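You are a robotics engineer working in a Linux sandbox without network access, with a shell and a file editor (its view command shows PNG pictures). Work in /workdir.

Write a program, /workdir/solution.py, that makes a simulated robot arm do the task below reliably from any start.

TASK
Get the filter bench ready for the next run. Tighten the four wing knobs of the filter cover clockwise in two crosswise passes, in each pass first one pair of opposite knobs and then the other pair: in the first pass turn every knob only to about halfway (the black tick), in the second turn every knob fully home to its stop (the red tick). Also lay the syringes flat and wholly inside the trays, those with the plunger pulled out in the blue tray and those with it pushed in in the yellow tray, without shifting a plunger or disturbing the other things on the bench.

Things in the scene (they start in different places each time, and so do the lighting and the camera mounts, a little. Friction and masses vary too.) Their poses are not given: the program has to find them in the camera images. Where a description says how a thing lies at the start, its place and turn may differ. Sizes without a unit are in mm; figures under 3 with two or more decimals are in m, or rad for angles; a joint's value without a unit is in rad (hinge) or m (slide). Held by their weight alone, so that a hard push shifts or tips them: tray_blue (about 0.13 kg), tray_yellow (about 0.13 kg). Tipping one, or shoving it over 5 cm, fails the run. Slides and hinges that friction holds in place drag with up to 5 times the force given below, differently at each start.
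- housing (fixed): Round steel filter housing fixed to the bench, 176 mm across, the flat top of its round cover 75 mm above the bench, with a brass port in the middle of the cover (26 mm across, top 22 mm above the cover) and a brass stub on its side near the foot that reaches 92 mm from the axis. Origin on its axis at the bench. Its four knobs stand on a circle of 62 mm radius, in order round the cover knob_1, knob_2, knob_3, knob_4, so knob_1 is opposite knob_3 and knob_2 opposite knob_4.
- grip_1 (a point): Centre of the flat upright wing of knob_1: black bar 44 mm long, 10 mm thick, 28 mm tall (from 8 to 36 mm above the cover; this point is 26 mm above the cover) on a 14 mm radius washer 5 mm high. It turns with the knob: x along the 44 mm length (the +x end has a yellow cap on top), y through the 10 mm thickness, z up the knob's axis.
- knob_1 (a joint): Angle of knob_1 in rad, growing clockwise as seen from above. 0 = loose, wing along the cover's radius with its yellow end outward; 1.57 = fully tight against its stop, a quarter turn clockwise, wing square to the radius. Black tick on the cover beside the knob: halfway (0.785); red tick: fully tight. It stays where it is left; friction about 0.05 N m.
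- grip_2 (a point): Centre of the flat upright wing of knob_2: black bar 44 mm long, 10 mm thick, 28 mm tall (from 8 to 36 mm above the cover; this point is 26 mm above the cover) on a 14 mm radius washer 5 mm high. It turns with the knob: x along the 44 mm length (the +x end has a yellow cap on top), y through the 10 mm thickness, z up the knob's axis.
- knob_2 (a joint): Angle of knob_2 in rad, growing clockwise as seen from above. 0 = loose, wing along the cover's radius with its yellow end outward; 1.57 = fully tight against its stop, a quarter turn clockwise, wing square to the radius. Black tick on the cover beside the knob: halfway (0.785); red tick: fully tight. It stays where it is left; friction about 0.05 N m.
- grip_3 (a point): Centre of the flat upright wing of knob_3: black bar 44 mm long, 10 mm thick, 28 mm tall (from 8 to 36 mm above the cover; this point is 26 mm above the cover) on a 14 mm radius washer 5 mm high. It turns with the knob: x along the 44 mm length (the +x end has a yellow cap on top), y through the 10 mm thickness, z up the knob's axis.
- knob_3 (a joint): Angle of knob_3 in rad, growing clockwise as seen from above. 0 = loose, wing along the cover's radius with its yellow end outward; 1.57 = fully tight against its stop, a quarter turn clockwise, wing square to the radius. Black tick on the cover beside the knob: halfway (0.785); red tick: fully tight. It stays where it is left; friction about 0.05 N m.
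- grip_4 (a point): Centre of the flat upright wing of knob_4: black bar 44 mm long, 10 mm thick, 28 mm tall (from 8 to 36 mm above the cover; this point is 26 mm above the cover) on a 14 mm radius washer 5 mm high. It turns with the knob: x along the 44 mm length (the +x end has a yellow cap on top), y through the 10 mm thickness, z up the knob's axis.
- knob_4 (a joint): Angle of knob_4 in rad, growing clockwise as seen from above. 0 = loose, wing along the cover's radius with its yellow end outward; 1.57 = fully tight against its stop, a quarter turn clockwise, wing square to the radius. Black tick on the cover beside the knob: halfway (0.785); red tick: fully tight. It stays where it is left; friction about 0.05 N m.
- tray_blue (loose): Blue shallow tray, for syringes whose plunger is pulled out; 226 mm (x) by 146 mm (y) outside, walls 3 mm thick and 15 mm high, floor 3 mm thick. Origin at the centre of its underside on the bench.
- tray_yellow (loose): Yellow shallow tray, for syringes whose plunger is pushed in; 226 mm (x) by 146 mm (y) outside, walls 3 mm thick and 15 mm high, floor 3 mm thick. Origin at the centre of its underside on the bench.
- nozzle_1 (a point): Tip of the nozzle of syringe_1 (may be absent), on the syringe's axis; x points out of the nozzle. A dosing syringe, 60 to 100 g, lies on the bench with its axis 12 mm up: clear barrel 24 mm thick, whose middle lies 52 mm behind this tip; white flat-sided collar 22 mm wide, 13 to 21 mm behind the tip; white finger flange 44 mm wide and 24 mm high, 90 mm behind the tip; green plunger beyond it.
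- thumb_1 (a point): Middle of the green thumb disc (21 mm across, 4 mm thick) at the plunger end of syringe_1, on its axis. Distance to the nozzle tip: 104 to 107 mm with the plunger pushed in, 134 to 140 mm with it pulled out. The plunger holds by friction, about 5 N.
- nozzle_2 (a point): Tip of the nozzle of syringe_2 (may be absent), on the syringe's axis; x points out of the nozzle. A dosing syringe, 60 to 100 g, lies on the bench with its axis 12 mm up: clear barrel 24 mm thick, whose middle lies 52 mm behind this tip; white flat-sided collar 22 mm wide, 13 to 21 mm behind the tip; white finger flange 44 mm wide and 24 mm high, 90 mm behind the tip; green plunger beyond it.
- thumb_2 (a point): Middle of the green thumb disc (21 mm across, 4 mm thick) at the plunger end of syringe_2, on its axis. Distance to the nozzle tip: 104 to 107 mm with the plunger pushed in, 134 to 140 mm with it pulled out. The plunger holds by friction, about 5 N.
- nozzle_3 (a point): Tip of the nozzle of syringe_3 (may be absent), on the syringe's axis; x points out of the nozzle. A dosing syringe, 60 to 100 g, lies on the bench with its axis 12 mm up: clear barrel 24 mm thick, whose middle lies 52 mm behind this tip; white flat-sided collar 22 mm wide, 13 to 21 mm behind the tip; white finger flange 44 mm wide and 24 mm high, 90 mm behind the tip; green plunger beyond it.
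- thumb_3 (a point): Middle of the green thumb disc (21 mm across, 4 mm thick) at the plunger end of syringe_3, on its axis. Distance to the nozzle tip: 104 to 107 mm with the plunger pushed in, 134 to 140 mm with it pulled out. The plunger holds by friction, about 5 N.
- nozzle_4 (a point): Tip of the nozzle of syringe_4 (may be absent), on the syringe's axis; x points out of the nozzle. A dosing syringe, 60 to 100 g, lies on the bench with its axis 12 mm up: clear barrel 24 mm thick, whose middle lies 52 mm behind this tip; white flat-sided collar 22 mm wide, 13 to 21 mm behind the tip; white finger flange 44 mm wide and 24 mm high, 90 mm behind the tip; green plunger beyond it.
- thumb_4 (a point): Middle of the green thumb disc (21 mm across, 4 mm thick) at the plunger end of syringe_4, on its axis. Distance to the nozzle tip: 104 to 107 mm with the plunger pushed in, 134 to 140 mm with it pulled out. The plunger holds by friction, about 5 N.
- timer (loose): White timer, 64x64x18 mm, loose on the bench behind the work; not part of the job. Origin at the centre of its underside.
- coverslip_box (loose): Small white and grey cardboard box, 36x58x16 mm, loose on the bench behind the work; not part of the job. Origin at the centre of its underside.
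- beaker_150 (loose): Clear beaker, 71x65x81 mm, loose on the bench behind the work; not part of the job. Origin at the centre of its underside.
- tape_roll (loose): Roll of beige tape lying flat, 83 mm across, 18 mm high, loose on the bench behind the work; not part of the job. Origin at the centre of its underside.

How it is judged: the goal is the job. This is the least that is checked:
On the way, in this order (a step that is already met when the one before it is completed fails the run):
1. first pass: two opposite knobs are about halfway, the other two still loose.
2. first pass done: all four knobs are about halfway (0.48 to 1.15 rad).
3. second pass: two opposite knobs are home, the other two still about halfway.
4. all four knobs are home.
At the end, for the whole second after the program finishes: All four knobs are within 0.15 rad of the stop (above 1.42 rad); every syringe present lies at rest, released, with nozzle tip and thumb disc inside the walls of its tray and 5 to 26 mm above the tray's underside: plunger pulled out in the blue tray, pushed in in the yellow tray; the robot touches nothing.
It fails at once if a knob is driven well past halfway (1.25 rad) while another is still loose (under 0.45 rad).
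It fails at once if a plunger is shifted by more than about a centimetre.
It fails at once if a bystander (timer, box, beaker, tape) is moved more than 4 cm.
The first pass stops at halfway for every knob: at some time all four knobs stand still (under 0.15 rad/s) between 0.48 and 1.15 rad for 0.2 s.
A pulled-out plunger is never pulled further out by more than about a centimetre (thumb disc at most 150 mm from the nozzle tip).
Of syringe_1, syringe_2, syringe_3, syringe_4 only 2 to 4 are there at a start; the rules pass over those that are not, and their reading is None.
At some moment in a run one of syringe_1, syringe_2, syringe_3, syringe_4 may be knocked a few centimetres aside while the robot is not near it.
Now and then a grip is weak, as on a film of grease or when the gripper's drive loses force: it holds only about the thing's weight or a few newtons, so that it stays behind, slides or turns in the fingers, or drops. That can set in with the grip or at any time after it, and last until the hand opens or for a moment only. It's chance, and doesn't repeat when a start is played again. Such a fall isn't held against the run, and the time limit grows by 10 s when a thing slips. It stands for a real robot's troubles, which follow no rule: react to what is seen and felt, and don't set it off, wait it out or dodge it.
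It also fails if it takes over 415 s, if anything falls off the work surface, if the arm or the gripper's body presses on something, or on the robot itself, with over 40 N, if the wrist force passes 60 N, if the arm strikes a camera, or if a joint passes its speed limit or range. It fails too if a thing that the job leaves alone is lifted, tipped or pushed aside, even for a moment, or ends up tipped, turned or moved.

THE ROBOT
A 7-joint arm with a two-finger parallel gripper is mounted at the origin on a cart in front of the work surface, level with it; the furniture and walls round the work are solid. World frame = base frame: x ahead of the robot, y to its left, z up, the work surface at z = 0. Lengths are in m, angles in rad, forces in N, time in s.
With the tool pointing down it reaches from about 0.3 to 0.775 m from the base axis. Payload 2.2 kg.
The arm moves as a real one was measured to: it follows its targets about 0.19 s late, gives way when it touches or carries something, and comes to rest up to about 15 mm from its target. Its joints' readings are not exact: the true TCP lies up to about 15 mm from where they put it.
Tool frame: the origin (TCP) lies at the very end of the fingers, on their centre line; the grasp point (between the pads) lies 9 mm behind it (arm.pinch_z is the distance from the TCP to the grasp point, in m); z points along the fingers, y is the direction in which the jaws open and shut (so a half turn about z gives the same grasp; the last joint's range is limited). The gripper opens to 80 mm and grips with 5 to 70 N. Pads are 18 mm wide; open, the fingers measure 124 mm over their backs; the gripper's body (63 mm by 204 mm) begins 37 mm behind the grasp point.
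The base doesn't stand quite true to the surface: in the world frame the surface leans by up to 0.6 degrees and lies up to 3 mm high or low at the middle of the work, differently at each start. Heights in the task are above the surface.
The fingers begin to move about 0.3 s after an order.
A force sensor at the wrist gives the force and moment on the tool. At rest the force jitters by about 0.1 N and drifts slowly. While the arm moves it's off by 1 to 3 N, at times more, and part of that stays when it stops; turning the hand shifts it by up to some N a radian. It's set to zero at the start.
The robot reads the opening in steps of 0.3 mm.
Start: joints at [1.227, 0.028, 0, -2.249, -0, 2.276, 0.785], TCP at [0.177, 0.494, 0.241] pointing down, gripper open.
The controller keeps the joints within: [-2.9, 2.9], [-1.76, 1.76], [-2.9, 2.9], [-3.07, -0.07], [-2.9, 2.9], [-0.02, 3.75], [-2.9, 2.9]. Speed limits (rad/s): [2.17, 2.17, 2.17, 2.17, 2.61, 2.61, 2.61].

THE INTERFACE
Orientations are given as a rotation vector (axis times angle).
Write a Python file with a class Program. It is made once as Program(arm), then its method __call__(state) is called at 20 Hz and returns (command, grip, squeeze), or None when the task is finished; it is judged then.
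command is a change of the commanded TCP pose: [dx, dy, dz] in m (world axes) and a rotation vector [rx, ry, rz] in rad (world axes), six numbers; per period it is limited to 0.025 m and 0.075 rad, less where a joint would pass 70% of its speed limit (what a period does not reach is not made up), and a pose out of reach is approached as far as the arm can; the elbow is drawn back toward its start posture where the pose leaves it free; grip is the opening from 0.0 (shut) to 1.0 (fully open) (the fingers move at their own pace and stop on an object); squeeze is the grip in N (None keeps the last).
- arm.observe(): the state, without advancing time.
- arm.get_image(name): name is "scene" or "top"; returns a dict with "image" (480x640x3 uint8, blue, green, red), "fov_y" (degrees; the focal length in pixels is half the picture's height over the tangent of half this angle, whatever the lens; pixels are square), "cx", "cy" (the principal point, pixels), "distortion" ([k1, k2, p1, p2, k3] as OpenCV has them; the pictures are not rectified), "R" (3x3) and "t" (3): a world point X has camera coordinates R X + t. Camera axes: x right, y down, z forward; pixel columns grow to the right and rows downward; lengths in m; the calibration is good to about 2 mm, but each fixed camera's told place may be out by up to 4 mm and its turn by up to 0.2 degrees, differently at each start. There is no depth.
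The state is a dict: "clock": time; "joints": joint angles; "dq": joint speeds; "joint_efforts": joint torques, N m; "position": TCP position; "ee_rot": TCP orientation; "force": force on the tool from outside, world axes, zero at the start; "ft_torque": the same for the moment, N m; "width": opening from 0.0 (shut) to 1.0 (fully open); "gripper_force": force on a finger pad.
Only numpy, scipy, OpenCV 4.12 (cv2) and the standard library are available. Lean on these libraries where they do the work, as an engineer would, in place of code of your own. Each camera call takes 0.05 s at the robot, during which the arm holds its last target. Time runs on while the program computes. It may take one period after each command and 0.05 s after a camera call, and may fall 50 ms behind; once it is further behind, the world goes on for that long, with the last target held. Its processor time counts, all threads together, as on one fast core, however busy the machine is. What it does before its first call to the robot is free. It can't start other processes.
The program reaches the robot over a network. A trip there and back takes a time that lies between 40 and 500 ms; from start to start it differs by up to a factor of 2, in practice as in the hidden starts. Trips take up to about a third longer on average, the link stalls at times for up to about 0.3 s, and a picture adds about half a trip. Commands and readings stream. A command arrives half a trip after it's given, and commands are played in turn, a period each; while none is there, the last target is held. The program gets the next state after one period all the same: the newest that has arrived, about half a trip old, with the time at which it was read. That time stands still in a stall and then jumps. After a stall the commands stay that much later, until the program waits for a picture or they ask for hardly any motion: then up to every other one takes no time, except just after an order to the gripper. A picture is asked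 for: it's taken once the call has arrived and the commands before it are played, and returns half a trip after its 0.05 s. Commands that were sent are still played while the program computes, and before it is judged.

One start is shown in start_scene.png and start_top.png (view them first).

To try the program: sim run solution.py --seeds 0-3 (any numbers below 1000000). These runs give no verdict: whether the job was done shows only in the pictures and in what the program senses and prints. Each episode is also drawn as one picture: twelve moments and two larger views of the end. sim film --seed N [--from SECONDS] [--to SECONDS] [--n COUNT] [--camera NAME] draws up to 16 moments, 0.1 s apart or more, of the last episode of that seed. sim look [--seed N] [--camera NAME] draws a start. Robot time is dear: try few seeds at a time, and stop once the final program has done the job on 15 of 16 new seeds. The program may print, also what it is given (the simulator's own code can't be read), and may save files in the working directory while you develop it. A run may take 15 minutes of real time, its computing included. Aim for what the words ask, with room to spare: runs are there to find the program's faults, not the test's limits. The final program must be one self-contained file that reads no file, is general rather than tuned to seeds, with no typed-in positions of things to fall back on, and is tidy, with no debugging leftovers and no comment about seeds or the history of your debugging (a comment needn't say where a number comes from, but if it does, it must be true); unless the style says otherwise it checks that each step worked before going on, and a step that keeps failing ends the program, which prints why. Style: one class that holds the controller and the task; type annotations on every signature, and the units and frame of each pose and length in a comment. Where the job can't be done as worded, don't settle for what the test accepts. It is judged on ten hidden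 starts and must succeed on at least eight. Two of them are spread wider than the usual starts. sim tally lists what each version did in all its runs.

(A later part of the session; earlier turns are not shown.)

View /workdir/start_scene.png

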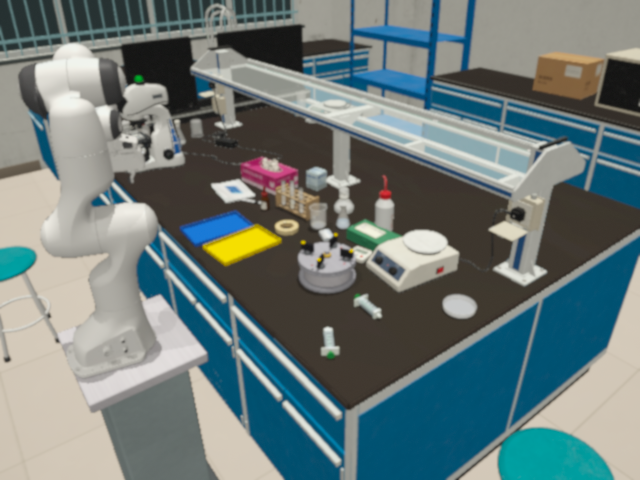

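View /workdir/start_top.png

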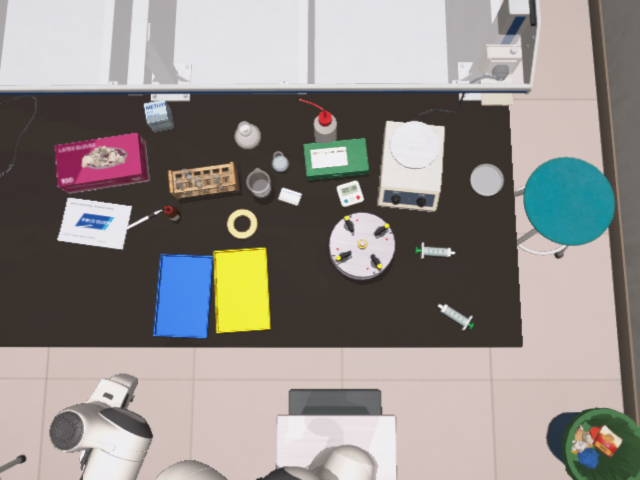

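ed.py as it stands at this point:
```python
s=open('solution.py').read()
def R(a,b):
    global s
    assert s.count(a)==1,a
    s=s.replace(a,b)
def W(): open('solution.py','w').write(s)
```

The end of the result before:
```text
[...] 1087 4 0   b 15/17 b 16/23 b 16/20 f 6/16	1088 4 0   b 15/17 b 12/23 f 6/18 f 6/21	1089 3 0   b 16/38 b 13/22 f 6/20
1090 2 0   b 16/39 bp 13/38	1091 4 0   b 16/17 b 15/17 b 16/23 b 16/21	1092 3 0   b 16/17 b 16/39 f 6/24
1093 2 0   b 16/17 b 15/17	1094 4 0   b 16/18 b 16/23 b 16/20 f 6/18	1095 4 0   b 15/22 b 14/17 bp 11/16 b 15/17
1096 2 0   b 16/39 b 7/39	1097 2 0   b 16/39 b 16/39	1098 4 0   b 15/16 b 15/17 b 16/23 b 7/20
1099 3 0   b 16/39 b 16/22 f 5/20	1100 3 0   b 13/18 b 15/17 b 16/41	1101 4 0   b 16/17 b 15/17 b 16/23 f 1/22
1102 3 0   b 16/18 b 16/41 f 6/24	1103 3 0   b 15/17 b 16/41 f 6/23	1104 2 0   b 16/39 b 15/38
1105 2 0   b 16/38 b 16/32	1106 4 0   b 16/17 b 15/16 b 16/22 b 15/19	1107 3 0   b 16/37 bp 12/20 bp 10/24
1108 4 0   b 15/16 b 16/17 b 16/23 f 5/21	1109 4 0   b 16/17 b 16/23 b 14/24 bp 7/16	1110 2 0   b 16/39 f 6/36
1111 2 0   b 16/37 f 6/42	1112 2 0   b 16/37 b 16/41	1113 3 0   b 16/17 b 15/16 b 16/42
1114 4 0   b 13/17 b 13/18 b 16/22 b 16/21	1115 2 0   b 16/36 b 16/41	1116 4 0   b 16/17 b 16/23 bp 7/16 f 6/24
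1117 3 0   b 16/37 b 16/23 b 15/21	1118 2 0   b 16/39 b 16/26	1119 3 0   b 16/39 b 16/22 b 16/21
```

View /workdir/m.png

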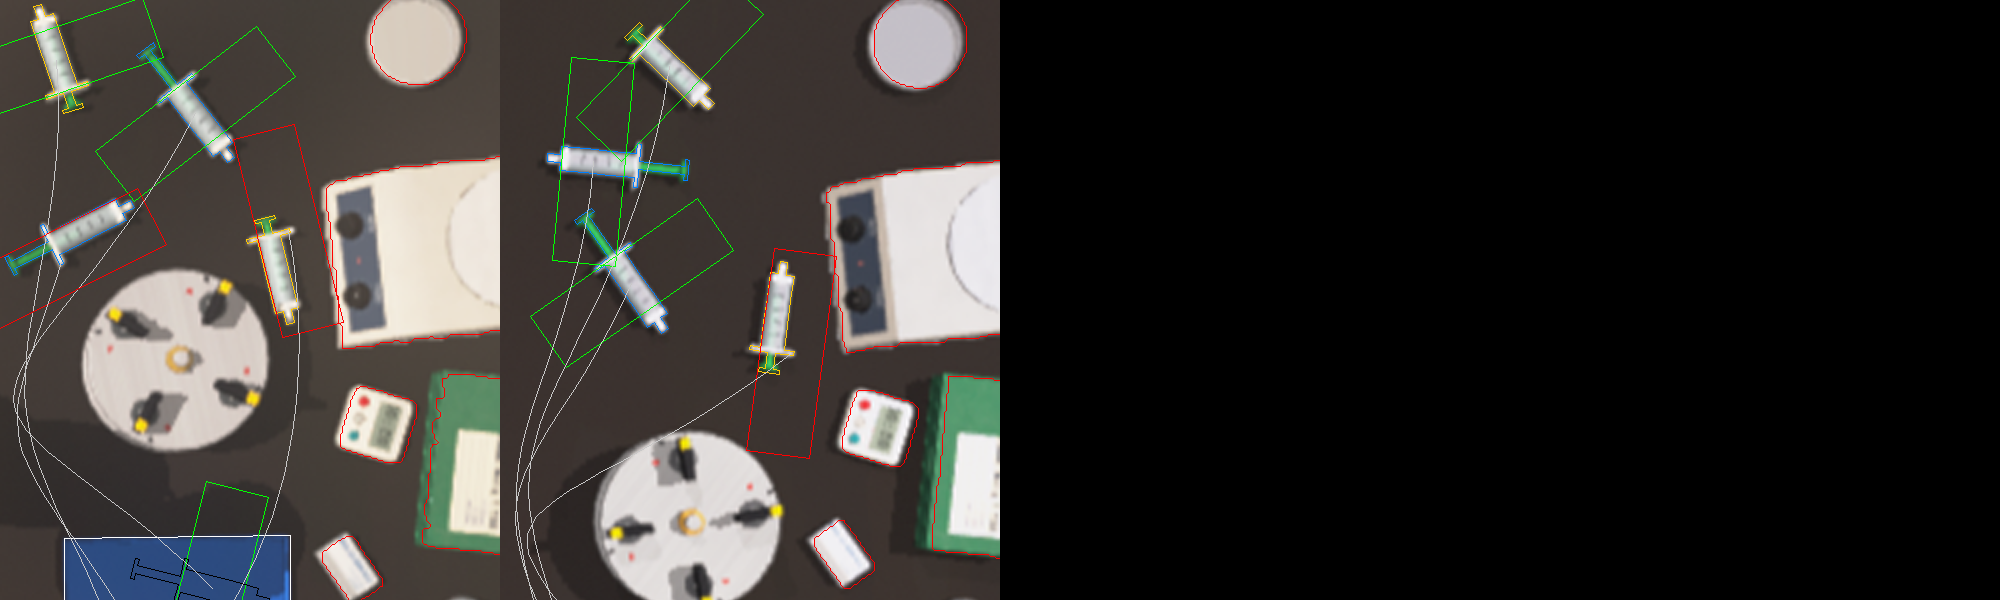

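```bash
cd /workdir; cat > one.py <<'E'
src=open('st.py').read().split('out=[]')[0];exec(src)
pic=calib(cv2.imread('looks/1013.png'));P=Program(None);P.housing=P.find_housing(pic);sy=P.find_syringes(pic);tr={b:P.find_tray(pic,b) for b in(True,False)}
th,_=P.find_clutter(pic,sy,tr);ob=P.fixed_obstacles(th,tr)
for s in sy:
    o=sorted([P.plan_pick(s,g,ob) for g in P.grasps(False)],key=lambda o:-o.room)[:4];print(s.pose,[(x.grasp.part,x.grasp.at[:2],x.grasp.pitch,x.grasp.gap,round(x.room*1e3)) for x in o])
cv2.imwrite('m.png',draw(P,pic,sy,tr)[:700])
E
python3 one.py
```

View /workdir/m.png

```text
[ 0.412 -0.393  4.523] [('barrel', array([0.018, 0.   ]), -0.55, 0.004, 244), ('barrel', array([0.018, 0.   ]), -0.55, 0.004, 244), ('barrel', array([0.006, 0.   ]), -0.55, 0.004, 241), ('barrel', array([0.006, 0.   ]), -0.55, 0.004, 241)]
[ 0.552 -0.316  1.458] [('flange', array([-0.038,  0.02 ]), 0.0, 0.004, 106), ('barrel', array([-0.006,  0.   ]), 0.55, 0.004, 79), ('barrel', array([-0.006,  0.   ]), 0.55, 0.004, 79), ('barrel', array([-0.012,  0.   ]), 0.3, 0.004, 74)]
[ 0.414 -0.14   1.176] [('barrel', array([-0.006,  0.   ]), 0.55, 0.004, 65), ('barrel', array([-0.006,  0.   ]), 0.55, 0.004, 65), ('barrel', array([-0.012,  0.   ]), 0.3, 0.004, 58), ('barrel', array([-0.012,  0.   ]), 0.3, 0.004, 58)]
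[ 0.642 -0.199  4.628] [('flange', array([-0.038,  0.02 ]), 0.0, 0.004, -12), ('barrel', array([0.018, 0.   ]), 0.0, 0.004, -13), ('barrel', array([0.018, 0.   ]), 0.0, 0.004, -13), ('barrel', array([-0.018,  0.   ]), 0.0, 0.004, -14)]
```

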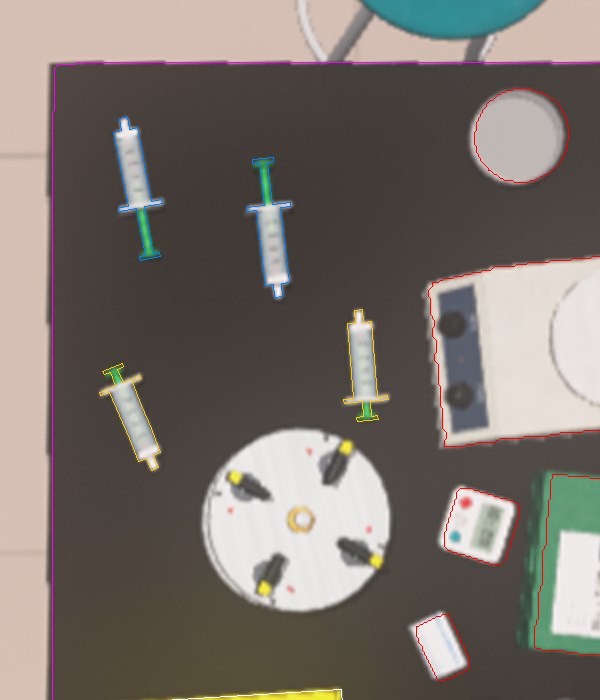

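```bash
cd /workdir; python3 - <<'E'
from ed import *
R('''            options = [dict(flange, at=np.array([FLANGE_X, side * 0.02, np.pi / 2]), sweep=side * 0.009)
                       for side in (1, -1)]
''','''            options = [dict(flange, at=np.array([FLANGE_X, side * 0.02, np.pi / 2]), sweep=side * 0.009,
                            touch_z=PAD_HALF * np.sin(lean), pitch=-side * lean, cost=0.008 + 0.01 * lean)
                       for side, lean in product((1, -1), (0.0, 0.2, 0.35))]
''')
R("landing_squeeze=40.0, cost=0.008)","landing_squeeze=40.0)")
R("opening=0.02, cost=0.0)\n                       for side in (1, -1)]","opening=0.02)\n                       for side in (1, -1)]")
R("if option.syringe is syringe][:6]","if option.syringe is syringe][:10]")
W()
E
python3 one.py | tail -1; awk 'length>120{print FILENAME": "FNR": "length}' solution.py; cat solution.py
```

```text
[ 0.642 -0.199  4.628] [('flange', array([-0.038,  0.02 ]), -0.2, 0.004, -2), ('flange', array([-0.038,  0.02 ]), -0.0, 0.004, -12), ('barrel', array([0.018, 0.   ]), 0.0, 0.004, -13), ('barrel', array([0.018, 0.   ]), 0.0, 0.004, -13)]
solution.py: 483: 121
"""Tighten the filter cover's four knobs in two crosswise passes, then sort the syringes into their trays.

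Lengths are in m, angles in rad, forces in N and times in s throughout.

Frames
  bench    world axes as the top camera sees them, z = 0 on the bench.
  robot    world axes as the joint readings give them: robot = bench + Program.offset.
  syringe  origin in the middle of the barrel, x toward the nozzle, y to its left.
  tool     origin at the TCP, z along the fingers, y the way the jaws open.
A tool pose is [x, y, z, yaw, pitch]: the TCP, the heading of the tool's x axis, and the tilt about the tool's
y axis away from pointing straight down. A flat pose is [x, y, yaw] of a thing lying on the bench.
"""
from collections import deque
from itertools import product
from types import SimpleNamespace
from typing import Any, Generator, Optional

import cv2
import numpy as np
from scipy import ndimage, optimize
from scipy.spatial.transform import Rotation

Command = tuple[np.ndarray, float, float]
Steps = Generator[Command, None, Any]
Obstacle = tuple[np.ndarray, Any]       # map of the distance to it (m), and its height (m; a number or a map)

# Control.
PERIOD = 0.05                   # s
LOOP_DELAY = 12                 # periods from a command to the reading that shows its effect
SERVO_GAIN = 0.16               # share of the estimated tracking error made up per period
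TRAVEL_SPEED = 0.29             # m/s, mean
CARRY_SPEED = 0.2               # m/s, mean
LIFT_SPEED = 0.11               # m/s, mean
TURN_SPEED = 0.8                # rad/s, mean
MAX_TURN = 0.07                 # rad per period
SINK_SPEED = 0.05               # m/s, while no contact is expected
TOUCH_SPEED = 0.02              # m/s, while feeling for contact
TRAVEL_Z = 0.14                 # m, TCP above the bench, clear of the knobs
YAW_MID, YAW_SPAN = np.pi / 4, 2.5      # rad, usable tool yaw relative to the arm's azimuth
REACH = (0.31, 0.76)            # m, from the base axis
JAW_MAX = 0.08                  # m
PAD_HALF = 0.009                # m, half the width of a finger pad
LEVEL_AXES = np.array([True, True, False, True, True])      # all of a tool pose but its height

# Housing; heights above the bench, m.
COVER_R, COVER_Z = 0.088, 0.075
PORT_WIDTH = 0.026
KNOB_CIRCLE, KNOB_TOP, KNOB_GRIP_Z = 0.062, 0.112, 0.092
WING_THICKNESS = 0.010
CAP_RADIUS = 0.015              # m, yellow cap from its knob's axis
TICK_ASIDE = 0.026              # m, red tick from its knob's axis
HALFWAY, HOME = np.pi / 4, np.pi / 2    # rad, knob angles
SEEN_TOLERANCE = 0.18           # rad; the camera reads a knob to about 0.1 rad
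STOP_TORQUE = 0.5               # N m, twice the largest friction of a knob

# Syringe, in its own frame, m.
TIP_X, FLANGE_X = 0.052, -0.038
BARREL_R, FLANGE_HALF, FLANGE_THICKNESS = 0.012, 0.022, 0.004

# Tray, m.
TRAY_HALF = np.array([0.113, 0.073])
TRAY_WALL, TRAY_HEIGHT = 0.003, 0.015

# Maps of the bench: cell [row, column] lies at MAP_ORIGIN + CELL * [column, row], bench frame, m.
MAP_ORIGIN = np.array([0.2, -0.7])
MAP_SIZE = (375, 740)           # columns, rows
CELL = 0.002

NO_ROOM = -0.008                # m, clearance below which a move is not tried; the hand's model is on the large side
PLACING_ERROR = 0.005           # m, allowed for at a tray's walls on top of the clearance
AMPLE = 0.016                   # m, clearance beyond which more is of no use
MAX_TRIES = 4                   # at a step on the housing
MAX_SETBACKS = 5                # tries in a row that put no further syringe away


class Program:
    """Controller and task. The task is a generator that yields one command per period."""

    def __init__(self, arm: Any) -> None:
        self.arm = arm
        self.state: dict = {}
        self.fresh = True                       # whether the state is newer than the one before
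        self.target = np.zeros(5)               # tool pose last commanded, robot frame
        self.attitude = Rotation.identity()     # tool orientation last commanded, robot frame
        self.sent: deque = deque(maxlen=LOOP_DELAY)     # recent targets, oldest first
        self.park = np.zeros(5)                 # tool pose out of the top camera's way, robot frame
        self.offset = np.zeros(3)               # robot minus bench frame, m, found by touch
        self.drag = np.zeros(2)                 # xy, m: target minus hand on the last way down, from joint friction
        self.opening = JAW_MAX                  # m, ordered
        self.squeeze = 20.0                     # N, ordered
        self.housing = np.zeros(3)              # flat pose, bench frame; its x axis points at knob 0
        self.stop_felt = [False] * 4            # for each knob
        self.failed_grasps: list[np.ndarray] = []       # tool poses, bench frame
        self.task = self.run()

    def __call__(self, state: dict) -> Optional[Command]:
        self.fresh = not self.state or state["clock"] > self.state["clock"]
        self.state = state
        try:
            return next(self.task, None)
        except RuntimeError as error:
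            self.say(f"giving up: {error}")
            return None

    def say(self, text: str) -> None:
        print(f"[{self.state['clock']:5.1f} s] {text}")

    # ------------------------------------------------------------------ task

    def run(self) -> Steps:
        self.target = self.measured()
        self.target[3] = self.wrist_yaw(self.target, 2 * np.pi)
        self.attitude = self.rotation(self.target)
        self.park = self.target.copy()
        self.sent.extend([self.park] * LOOP_DELAY)
        picture = self.arm.get_image("top")
        self.housing = self.find_housing(picture)
        count = len(self.find_syringes(picture))
        angles = self.knob_angles(picture)
        self.say(f"housing at {self.housing.round(3)}, knobs at {angles.round(2)}, {count} syringes")

        yield from self.calibrate()
        for goal in (HALFWAY, HOME):
            for pair in ((0, 2), (1, 3)):
                angles, picture = yield from self.tighten(pair, goal, angles, picture)
        picture = yield from self.sort_syringes(count, picture)
        yield from self.tighten((0, 2, 1, 3), HOME, self.knob_angles(picture), picture)
        self.say("done: all knobs are home and all syringes lie in their trays")

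    def look(self) -> Steps:
        """Swing out of the way and return a picture from the top camera."""
        yield from self.travel(self.park)
        return self.arm.get_image("top")

    # ------------------------------------------------------------------ knobs

    def calibrate(self) -> Steps:
        """Find self.offset: touch the cover, and let the jaws centre the hand on the port in two directions."""
        found = [False, False]
        dodges = [(0.012, 0.0), (-0.024, 0.0), (0.012, 0.012), (0.0, -0.024)]     # m, steps of a search pattern
        for attempt in range(2 * MAX_TRIES):
            side = attempt % 2
            if found[side]:
                continue
            pose = self.to_robot([*self.housing[:2], TRAVEL_Z, self.housing[2] + np.pi / 4 + side * np.pi / 2, 0])
            pose[3] = self.wrist_yaw(pose, np.pi)
            self.opening = JAW_MAX
            yield from self.travel(pose)
            cover = COVER_Z + self.offset[2]
            touched = yield from self.descend(pose, cover + 0.03, cover - 0.03)
            height = self.measured()[2]
            if touched and height < COVER_Z + 0.02:
                self.offset[2] = height - COVER_Z
                yield from self.back_off(0.004)
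                width = yield from self.move_jaws(0.0, 30.0)
                if abs(width - PORT_WIDTH) < 0.005:
                    self.offset[:2] += self.jaw_axis_error(pose)
                    found[side] = True
                yield from self.release(0.05)
            elif dodges and not any(found):
                self.offset[:2] += dodges.pop(0)
            yield from self.lift()
            if all(found):
                self.say(f"robot minus camera: {(self.offset * 1000).round(1)} mm")
                return
        raise RuntimeError("could not feel the port of the housing")

    def tighten(self, knobs: tuple[int, ...], goal: float, angles: np.ndarray, picture: dict) -> Steps:
        """Turn the knobs until they are seen at `goal` (rad), and for home until the stop has been felt too.

        Returns all four angles (rad) and the last picture.
        """
        for attempt in range(MAX_TRIES + 1):
            todo = [k for k in knobs
                    if abs(min(angles[k], HOME) - goal) > SEEN_TOLERANCE or (goal == HOME and not self.stop_felt[k])]
            if not todo:
                return angles, picture
            if attempt < MAX_TRIES:
                for knob in todo:
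                    yield from self.turn_knob(knob, angles[knob], goal)
                picture = yield from self.look()
                angles = self.knob_angles(picture)
                self.say(f"knobs at {angles.round(2)}")
        raise RuntimeError(f"knobs {todo} do not reach {goal:.2f} rad")

    def turn_knob(self, knob: int, angle: float, goal: float) -> Steps:
        """Grip a knob's wing from above and turn it from `angle` to `goal` (rad, clockwise)."""
        axis, radial = self.knob_axis(knob)
        pose = self.to_robot([*axis, TRAVEL_Z, radial - (angle + goal) / 2, 0])
        loose_yaw = self.wrist_yaw(pose, np.pi) + (angle + goal) / 2       # tool yaw at knob angle 0
        pose[3] = loose_yaw - angle
        self.opening = 0.044
        yield from self.travel(pose)
        blocked = yield from self.descend(pose, KNOB_TOP + self.offset[2] + 0.006, KNOB_GRIP_Z + self.offset[2])
        if blocked:
            self.say(f"knob {knob}: the fingers met something on the way down")
        else:
            width = yield from self.move_jaws(0.0, 50.0)
            if abs(width - WING_THICKNESS) < 0.004:
                self.offset[:2] += 0.5 * self.jaw_axis_error(pose)
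                self.stop_felt[knob] = yield from self.twist(loose_yaw, goal)
            else:
                self.say(f"knob {knob}: no firm grip, jaws at {width * 1000:.1f} mm")
            yield from self.release(0.04)
        yield from self.lift()

    def twist(self, loose_yaw: float, goal: float) -> Steps:
        """Turn the gripped knob to halfway by the hand's yaw, or home by feel; return whether the stop was felt."""
        pose = self.target.copy()
        pose[3] = loose_yaw - goal - 0.025      # the wrist gives way by about this much
        yield from self.glide(pose, turn_speed=0.55)
        yield from self.rest()
        while goal == HOME and loose_yaw - self.target[3] < HOME + 0.3:
            if self.state["ft_torque"][2] > STOP_TORQUE:
                return loose_yaw - self.measured()[3] > HOME - 0.1
            yield from self.send(self.target - [0, 0, 0, 0.1 * PERIOD, 0])
        return False

    def knob_axis(self, knob: int) -> tuple[np.ndarray, float]:
        """A knob's axis (xy, m, bench frame) and the heading of the cover's radius through it (rad)."""
        radial = self.housing[2] - knob * np.pi / 2
        return self.housing[:2] + KNOB_CIRCLE * self.heading(radial), radial

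    def jaw_axis_error(self, pose: np.ndarray) -> np.ndarray:
        """How far a grip on a fixed thing has drawn the hand from `pose` along the jaws (xy, m, robot frame)."""
        across = self.heading(pose[3] + np.pi / 2)
        return across * (across @ (self.measured()[:2] - pose[:2]))

    # ------------------------------------------------------------------ syringes

    def sort_syringes(self, count: int, picture: dict) -> Steps:
        """Move syringes until a picture shows all `count` of them in their trays; return that picture."""
        fewest, setbacks = count + 1, 0
        while True:
            syringes = self.find_syringes(picture)
            trays = {pulled: self.find_tray(picture, pulled) for pulled in (True, False)}
            todo = [s for s in syringes if not self.lies_well(s, syringes, trays[s.pulled])]
            count = max(count, len(syringes))
            missing = count - len(syringes)
            if not todo and not missing:
                return picture
            setbacks = 0 if len(todo) + missing < fewest else setbacks + 1
            fewest = min(fewest, len(todo) + missing)
            if setbacks > MAX_SETBACKS:
                raise RuntimeError(f"{len(todo)} syringes cannot be moved and {missing} cannot be seen")
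            if todo:
                move = self.plan_move(picture, syringes, todo, trays)
                self.say(f"{len(todo)} to go; taking the one at {move.pick[:2].round(3)} by its {move.grasp.part}")
                if (yield from self.pick(move)):
                    yield from self.place(move)
            picture = yield from self.look()

    def lies_well(self, syringe: SimpleNamespace, syringes: list[SimpleNamespace], tray: np.ndarray) -> bool:
        """Whether a syringe lies flat in a tray (flat pose, bench frame), clear of its walls and on no other one."""
        overlap = self.syringe_map([syringe]) & self.syringe_map([s for s in syringes if s is not syringe])
        inside = self.tray_margin(syringe.pose, syringe.thumb_x, tray) > 0.001
        return inside and not syringe.on_edge and overlap.sum() < 10

    def pick(self, move: SimpleNamespace) -> Steps:
        """Feel for the bench beside a syringe, grip it and lift it; return whether it is held.

        Sets move.slide, how far (m) along the tool's x axis the grip lies from the planned one.
        """
        grasp = move.grasp
        entry, pose = self.to_robot(move.entry), self.to_robot(move.pick)
        self.opening = grasp.opening
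        yield from self.travel(self.at_travel_height(entry))
        yield from self.descend(entry, pose[2] + 0.028, pose[2] - 0.025)
        gripped = False
        if self.measured()[2] < pose[2] + 0.013:
            yield from self.back_off(grasp.gap)
            if grasp.sweep:
                pose[2] = self.measured()[2]
                yield from self.settle(pose, 0.0015)
            width = yield from self.move_jaws(0.0, grasp.squeeze)
            gripped = abs(width - grasp.width) < 0.0028
            move.slide = self.heading(pose[3]) @ (self.measured() - pose)[:2]
            if not gripped:
                self.say(f"bad grip, jaws at {width * 1000:.1f} mm")
                yield from self.release(grasp.opening)
        else:
            self.say("the hand met something on the way down")
        yield from self.lift()
        if not gripped:
            self.failed_grasps.append(move.pick)
            return False
        yield from self.rest()
        return self.still_holding(grasp)

    def place(self, move: SimpleNamespace) -> Steps:
< truncated lines 293-611 >
...ose, np.c_[xs + 0.025, np.zeros(len(xs))])).mean()
        contrast = min((wing[5:-5].max() - wing.min()) / max(barrel - wing.min(), 20) for wing in wings)
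        return SimpleNamespace(pose=pose, thumb_x=thumb_x, pulled=pulled, on_edge=contrast < 0.36)

    def fit_barrel(self, white: np.ndarray, plunger: np.ndarray) -> tuple[np.ndarray, float]:
        """The flat pose (bench frame) of the barrel next to a green spot (xy, m), and how well it matches (-1..1)."""
        x, y = np.meshgrid(np.arange(-0.048, 0.06, CELL), np.arange(-0.026, 0.027, CELL))
        half = np.select([x > TIP_X, x > 0.039, x > FLANGE_X + 0.003, x > FLANGE_X - 0.003],
                         [0, 0.004, BARREL_R, FLANGE_HALF], 0)
        shape = ndimage.gaussian_filter(np.clip((half - np.abs(y)) / CELL + 0.5, 0, 1) * (half > 0), 0.8)
        near = (np.abs(y) < 0.019) | (np.abs(x - FLANGE_X) < 0.01)
        points, shape = np.c_[x[near], y[near]], shape[near] - shape[near].mean()

        def mismatch(poses: np.ndarray) -> np.ndarray:
            seen = self.sample(white, self.transform(poses, points))
            seen -= seen.mean(axis=-1, keepdims=True)
            return -(seen @ shape) / (np.linalg.norm(seen, axis=-1) * np.linalg.norm(shape) + 1e-6)

        yaw, ahead = np.meshgrid(np.arange(48) * np.pi / 24, np.arange(0.044, 0.082, 0.006))
        guesses = np.dstack([plunger + ahead[..., None] * self.heading(yaw), yaw])
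        misfit = mismatch(guesses)
        promising = (misfit == ndimage.minimum_filter(misfit, size=(15, 5), mode="wrap")) & (misfit < -0.55)
        steps = np.r_[np.zeros((1, 3)), np.diag([0.003, 0.003, 0.06])]
        fits = [optimize.minimize(mismatch, guess, method="Nelder-Mead",
                                  options={"initial_simplex": guess + steps, "xatol": 3e-4, "fatol": 1e-3})
                for guess in guesses[promising]]
        return min(((fit.x, -fit.fun) for fit in fits), key=lambda fit: -fit[1], default=(np.zeros(3), 0.0))

    def find_clutter(self, picture: dict, syringes: list[SimpleNamespace],
                     trays: dict[bool, np.ndarray]) -> tuple[np.ndarray, np.ndarray]:
        """Maps of the things on the bench that are not part of the job, and of the floor beyond its edge."""
        light = self.bench_view(picture, 0.0).max(axis=2).astype(np.uint8)
        dark = (light < np.percentile(light, 30) + 40).astype(np.uint8)
        dark = cv2.morphologyEx(dark, cv2.MORPH_OPEN, np.ones((9, 9), np.uint8))
        outline = max(cv2.findContours(dark, cv2.RETR_EXTERNAL, cv2.CHAIN_APPROX_SIMPLE)[0], key=cv2.contourArea)
        bench = cv2.erode(cv2.fillConvexPoly(self.blank_map(), cv2.convexHull(outline), 1), np.ones((7, 7), np.uint8))

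        eye = -picture["R"].T @ picture["t"]
        known = self.disc(self.housing[:2], COVER_R)
        known |= self.disc(eye[:2] + (self.housing[:2] - eye[:2]) * eye[2] / (eye[2] - COVER_Z), COVER_R + 0.006)
        corners = np.array([[1, 1], [1, -1], [-1, -1], [-1, 1]]) * TRAY_HALF
        for tray in trays.values():
            cv2.fillConvexPoly(known, self.to_cells(self.transform(tray, corners)), 1)
        known = cv2.dilate(known | self.syringe_map(syringes), np.ones((7, 7), np.uint8))
        raised = cv2.morphologyEx(light, cv2.MORPH_TOPHAT, np.ones((101, 101), np.uint8)) > 45
        things = (ndimage.binary_fill_holes(raised & (bench > 0) & (known == 0)) & (known == 0)).astype(np.uint8)
        return cv2.morphologyEx(things, cv2.MORPH_OPEN, np.ones((4, 4), np.uint8)), 1 - bench

    @staticmethod
    def bench_view(picture: dict, z: float) -> np.ndarray:
        """The picture redrawn as a map (blue, green, red) of the level plane at height z (m, bench frame)."""
        focal = picture["image"].shape[0] / 2 / np.tan(np.radians(picture["fov_y"]) / 2)
        lens = np.array([[focal, 0, picture["cx"]], [0, focal, picture["cy"]], [0, 0, 1]])
        rotation = np.asarray(picture["R"])
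        cell_to_ray = np.c_[CELL * rotation[:, :2], rotation @ [*MAP_ORIGIN, z] + picture["t"]]
        maps = cv2.initUndistortRectifyMap(lens, np.asarray(picture["distortion"]), np.linalg.inv(cell_to_ray),
                                           np.eye(3), MAP_SIZE, cv2.CV_32FC1)
        return cv2.remap(picture["image"], *maps, cv2.INTER_CUBIC, borderMode=cv2.BORDER_REPLICATE).astype(np.float32)

    @staticmethod
    def yellowness(view: np.ndarray) -> np.ndarray:
        b, g, r = cv2.split(view)
        return np.minimum(r, g) - b

    # ------------------------------------------------------------------ maps and geometry

    @staticmethod
    def blank_map() -> np.ndarray:
        return np.zeros(MAP_SIZE[::-1], np.uint8)

    @staticmethod
    def to_cells(points: np.ndarray) -> np.ndarray:
        """Column and row of points (xy, m, bench frame)."""
        return np.rint((points - MAP_ORIGIN) / CELL).astype(np.int32)

    @staticmethod
    def sample(chart: np.ndarray, points: np.ndarray) -> np.ndarray:
        """A map's values at points (xy, m, bench frame)."""
        cells = np.moveaxis((points - MAP_ORIGIN) / CELL, -1, 0)[::-1]
        return ndimage.map_coordinates(chart, cells, order=1, mode="nearest")

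    @staticmethod
    def distance_map(mask: np.ndarray) -> np.ndarray:
        """Distance (m) to the marked cells, negative among them."""
        outside, inside = (cv2.distanceTransform(m, cv2.DIST_L2, 5) for m in (1 - mask, mask))
        return CELL * np.minimum(outside - inside, 500)

    def disc(self, centre: np.ndarray, radius: float) -> np.ndarray:
        """A map with a disc marked on it (m, bench frame)."""
        return cv2.circle(self.blank_map(), self.to_cells(centre).tolist(), round(radius / CELL), 1, -1)

    def syringe_map(self, syringes: list[SimpleNamespace]) -> np.ndarray:
        """A map with the syringes marked on it."""
        chart = self.blank_map()
        for syringe in syringes:
            cv2.fillPoly(chart, [self.to_cells(self.transform(syringe.pose, self.syringe_outline(syringe.thumb_x)))], 1)
        return chart

    @staticmethod
    def heading(yaw: Any) -> np.ndarray:
        return np.stack([np.cos(yaw), np.sin(yaw)], axis=-1)

    def transform(self, poses: np.ndarray, points: np.ndarray) -> np.ndarray:
        """Points (xy, m) given in the frame of each flat pose, in the frame that the poses are given in."""
        yaw = poses[..., None, 2]
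        return (poses[..., None, :2] + points[:, :1] * self.heading(yaw)
                + points[:, 1:] * self.heading(yaw + np.pi / 2))

    @staticmethod
    def rotation(pose: np.ndarray) -> Rotation:
        return Rotation.from_euler("ZXY", [pose[3], np.pi, pose[4]])

    @staticmethod
    def wrist_yaw(poses: np.ndarray, period: float) -> np.ndarray:
        """The tool poses' yaw (rad), changed by whole periods to bring the last joint nearest to mid-range."""
        middle = np.arctan2(poses[..., 1], poses[..., 0]) + YAW_MID
        return middle + (poses[..., 3] - middle + period / 2) % period - period / 2

    @staticmethod
    def path(start: np.ndarray, goal: np.ndarray, shares: np.ndarray, bulge: float) -> np.ndarray:
        """Tool poses at `shares` of the way round the base from start to goal, bowed outward by `bulge` (m)."""
        a, b = (np.r_[np.hypot(p[0], p[1]), np.arctan2(p[1], p[0]), p[2:]] for p in (start, goal))
        polar = a + shares[:, None] * (b - a)
        radius = polar[:, 0] + bulge * np.sin(np.pi * shares)
        return np.c_[radius * np.cos(polar[:, 1]), radius * np.sin(polar[:, 1]), polar[:, 2:]]

    def to_robot(self, pose: Any) -> np.ndarray:
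        """A tool pose taken from the bench frame to the robot frame."""
        return np.asarray(pose) + [*self.offset, 0, 0]

    def at_travel_height(self, pose: np.ndarray) -> np.ndarray:
        """The tool pose (robot frame) straight above or below `pose` at which the hand travels."""
        return np.r_[pose[:2], TRAVEL_Z + self.offset[2], pose[3:]]

    # ------------------------------------------------------------------ controller (tool poses in the robot frame)

    def measured(self) -> np.ndarray:
        x_axis = Rotation.from_rotvec(self.state["ee_rot"]).as_matrix()[:, 0]
        yaw = self.target[3] + (np.arctan2(x_axis[1], x_axis[0]) - self.target[3] + np.pi) % (2 * np.pi) - np.pi
        return np.array([*self.state["position"], yaw, np.arcsin(x_axis[2])])

    def width(self) -> float:
        """Opening of the jaws, m."""
        return self.state["width"] * JAW_MAX

    def send(self, pose: np.ndarray) -> Steps:
        """Command a tool pose for one period."""
        turn = (self.rotation(pose) * self.attitude.inv()).as_rotvec()
        turn *= MAX_TURN / max(np.linalg.norm(turn), MAX_TURN)
        self.attitude = Rotation.from_rotvec(turn) * self.attitude
        command = np.r_[pose[:3] - self.target[:3], turn]
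        self.target = pose.copy()
        self.sent.append(self.target)
        yield command, self.opening / JAW_MAX, self.squeeze

    def corrected(self, goal: np.ndarray, axes: Any) -> np.ndarray:
        """The next target that draws the measured pose toward `goal` on `axes`, allowing for the loop's delay."""
        shortfall = np.clip(self.sent[0] - self.measured(), -0.03, 0.03)
        return self.target + SERVO_GAIN * self.fresh * axes * (goal + shortfall - self.target)

    def glide(self, goal: np.ndarray, speed: float = TRAVEL_SPEED, turn_speed: float = TURN_SPEED,
              bulge: float = 0.0) -> Steps:
        """Move the target smoothly to `goal`; speeds are means, in m/s and rad/s."""
        route = self.path(self.target, goal, np.linspace(0, 1, 20), bulge)
        length = np.linalg.norm(np.diff(route[:, :3], axis=0), axis=1).sum()
        turn = goal[3] - self.target[3]
        swing = np.arctan2(goal[1], goal[0]) - np.arctan2(self.target[1], self.target[0])
        angle = max(abs(turn), abs(turn - swing)) + 2 * abs(goal[4] - self.target[4])
        duration = max(length / speed, angle / turn_speed, min(0.8, 0.2 + 8 * length))
        phases = np.linspace(0, np.pi, int(duration / PERIOD) + 2)[1:]
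        for pose in self.path(self.target, goal, (1 - np.cos(phases)) / 2, bulge):
            yield from self.send(pose)

    def travel(self, goal: np.ndarray, speed: float = TRAVEL_SPEED, bulge: float = 0.0) -> Steps:
        """Glide to `goal` through free space and check that the hand has arrived.

        If it has not, the robot has cut a command short, so the target is taken afresh from the readings.
        """
        for _ in range(3):
            yield from self.glide(goal, speed, bulge=bulge)
            yield from self.rest()
            attitude = Rotation.from_rotvec(self.state["ee_rot"])
            turn = (self.rotation(goal) * attitude.inv()).magnitude()
            if np.linalg.norm(self.measured()[:3] - goal[:3]) < 0.02 and turn < 0.06:
                return
            self.target, self.attitude, bulge = self.measured(), attitude, 0.0
        raise RuntimeError(f"the arm does not reach {goal[:3].round(3)}")

    def rest(self) -> Steps:
        """Hold the target until the arm has caught up with it."""
        poses: deque = deque(maxlen=4)
        for period in range(50):
            yield from self.send(self.target)
            if self.fresh:
                poses.append(self.measured() * [1, 1, 1, 0.1, 0.1])
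            if period >= LOOP_DELAY and len(poses) == 4 and np.ptp(poses, axis=0).max() < 0.002:
                return

    def settle(self, goal: np.ndarray, tolerance: float) -> Steps:
        """Steer the measured position to within `tolerance` (m) of `goal`, as far as that goes in 3 s."""
        for _ in range(60):
            if np.linalg.norm((self.measured() - goal)[:2]) < tolerance:
                break
            yield from self.send(self.corrected(goal, True))

    def descend(self, pose: np.ndarray, slow_z: float, end_z: float, least_width: float = 0.0) -> Steps:
        """Go down over `pose` to the height end_z; return whether contact stopped the hand first.

        At slow_z the hand waits until it is lined up, and goes on slowly. Heights in m, robot frame.
        It also stops if the jaws close to under `least_width` (m), having lost their load.
        """
        unloaded = self.state["force"][2]
        heights: deque = deque(maxlen=3)
        patience, overrun = 40, LOOP_DELAY
        while overrun > 0 and self.width() >= least_width:
            now = self.measured()
            if self.fresh:
                heights.append(now[2])
            push = self.state["force"][2] - unloaded
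            if push > 8.0 or (push > 3.0 and len(heights) == 3 and heights[0] - now[2] < 0.0004):
                return True
            speed = SINK_SPEED if self.target[2] > slow_z + 0.008 else TOUCH_SPEED
            if self.target[2] < slow_z and patience > 0:
                lined_up = np.hypot(*(now - pose)[:2]) < 0.002
                patience, speed = (0, speed) if lined_up else (patience - 1, 0.0)
            self.drag = np.clip(self.target[:2] - now[:2], -0.008, 0.008)
            target = self.corrected(pose, LEVEL_AXES)
            target[2] = max(end_z, target[2] - speed * PERIOD * self.fresh)
            overrun -= target[2] <= end_z
            yield from self.send(target)
        return False

    def back_off(self, gap: float) -> Steps:
        """Take the pressure off after a touch, and rise by `gap` (m)."""
        goal = self.measured() + [0, 0, gap, 0, 0]
        yield from self.glide(np.r_[goal[:3], self.target[3:]])
        for period in range(50):
            if period >= LOOP_DELAY // 2 and self.measured()[2] > goal[2] - 0.0015:
                break
            yield from self.send(self.corrected(goal, period >= LOOP_DELAY))

    def lift(self) -> Steps:
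        """Rise straight up to the travelling height. Joint friction now draws the hand the other way."""
        start = self.measured() - [*self.drag, 0, 0, 0]
        yield from self.glide(start)
        yield from self.glide(self.at_travel_height(start), speed=LIFT_SPEED)

    def move_jaws(self, opening: float, squeeze: float) -> Steps:
        """Order an opening (m) and a grip (N), wait until the jaws stop, and return their width (m)."""
        self.opening, self.squeeze = opening, squeeze
        before = self.width()
        widths: deque = deque(maxlen=5)
        for period in range(70):
            yield from self.send(self.target)
            if self.fresh:
                widths.append(self.width())
            started = abs(self.width() - before) > 0.002 or period > 30
            if started and len(widths) == 5 and np.ptp(widths) < 0.0005:
                break
        return self.width()

    def release(self, opening: float) -> Steps:
        """Let the target follow the hand so that it does not spring, then open the jaws to `opening` (m)."""
        yield from self.glide(self.measured())
        yield from self.move_jaws(opening, self.squeeze)
```

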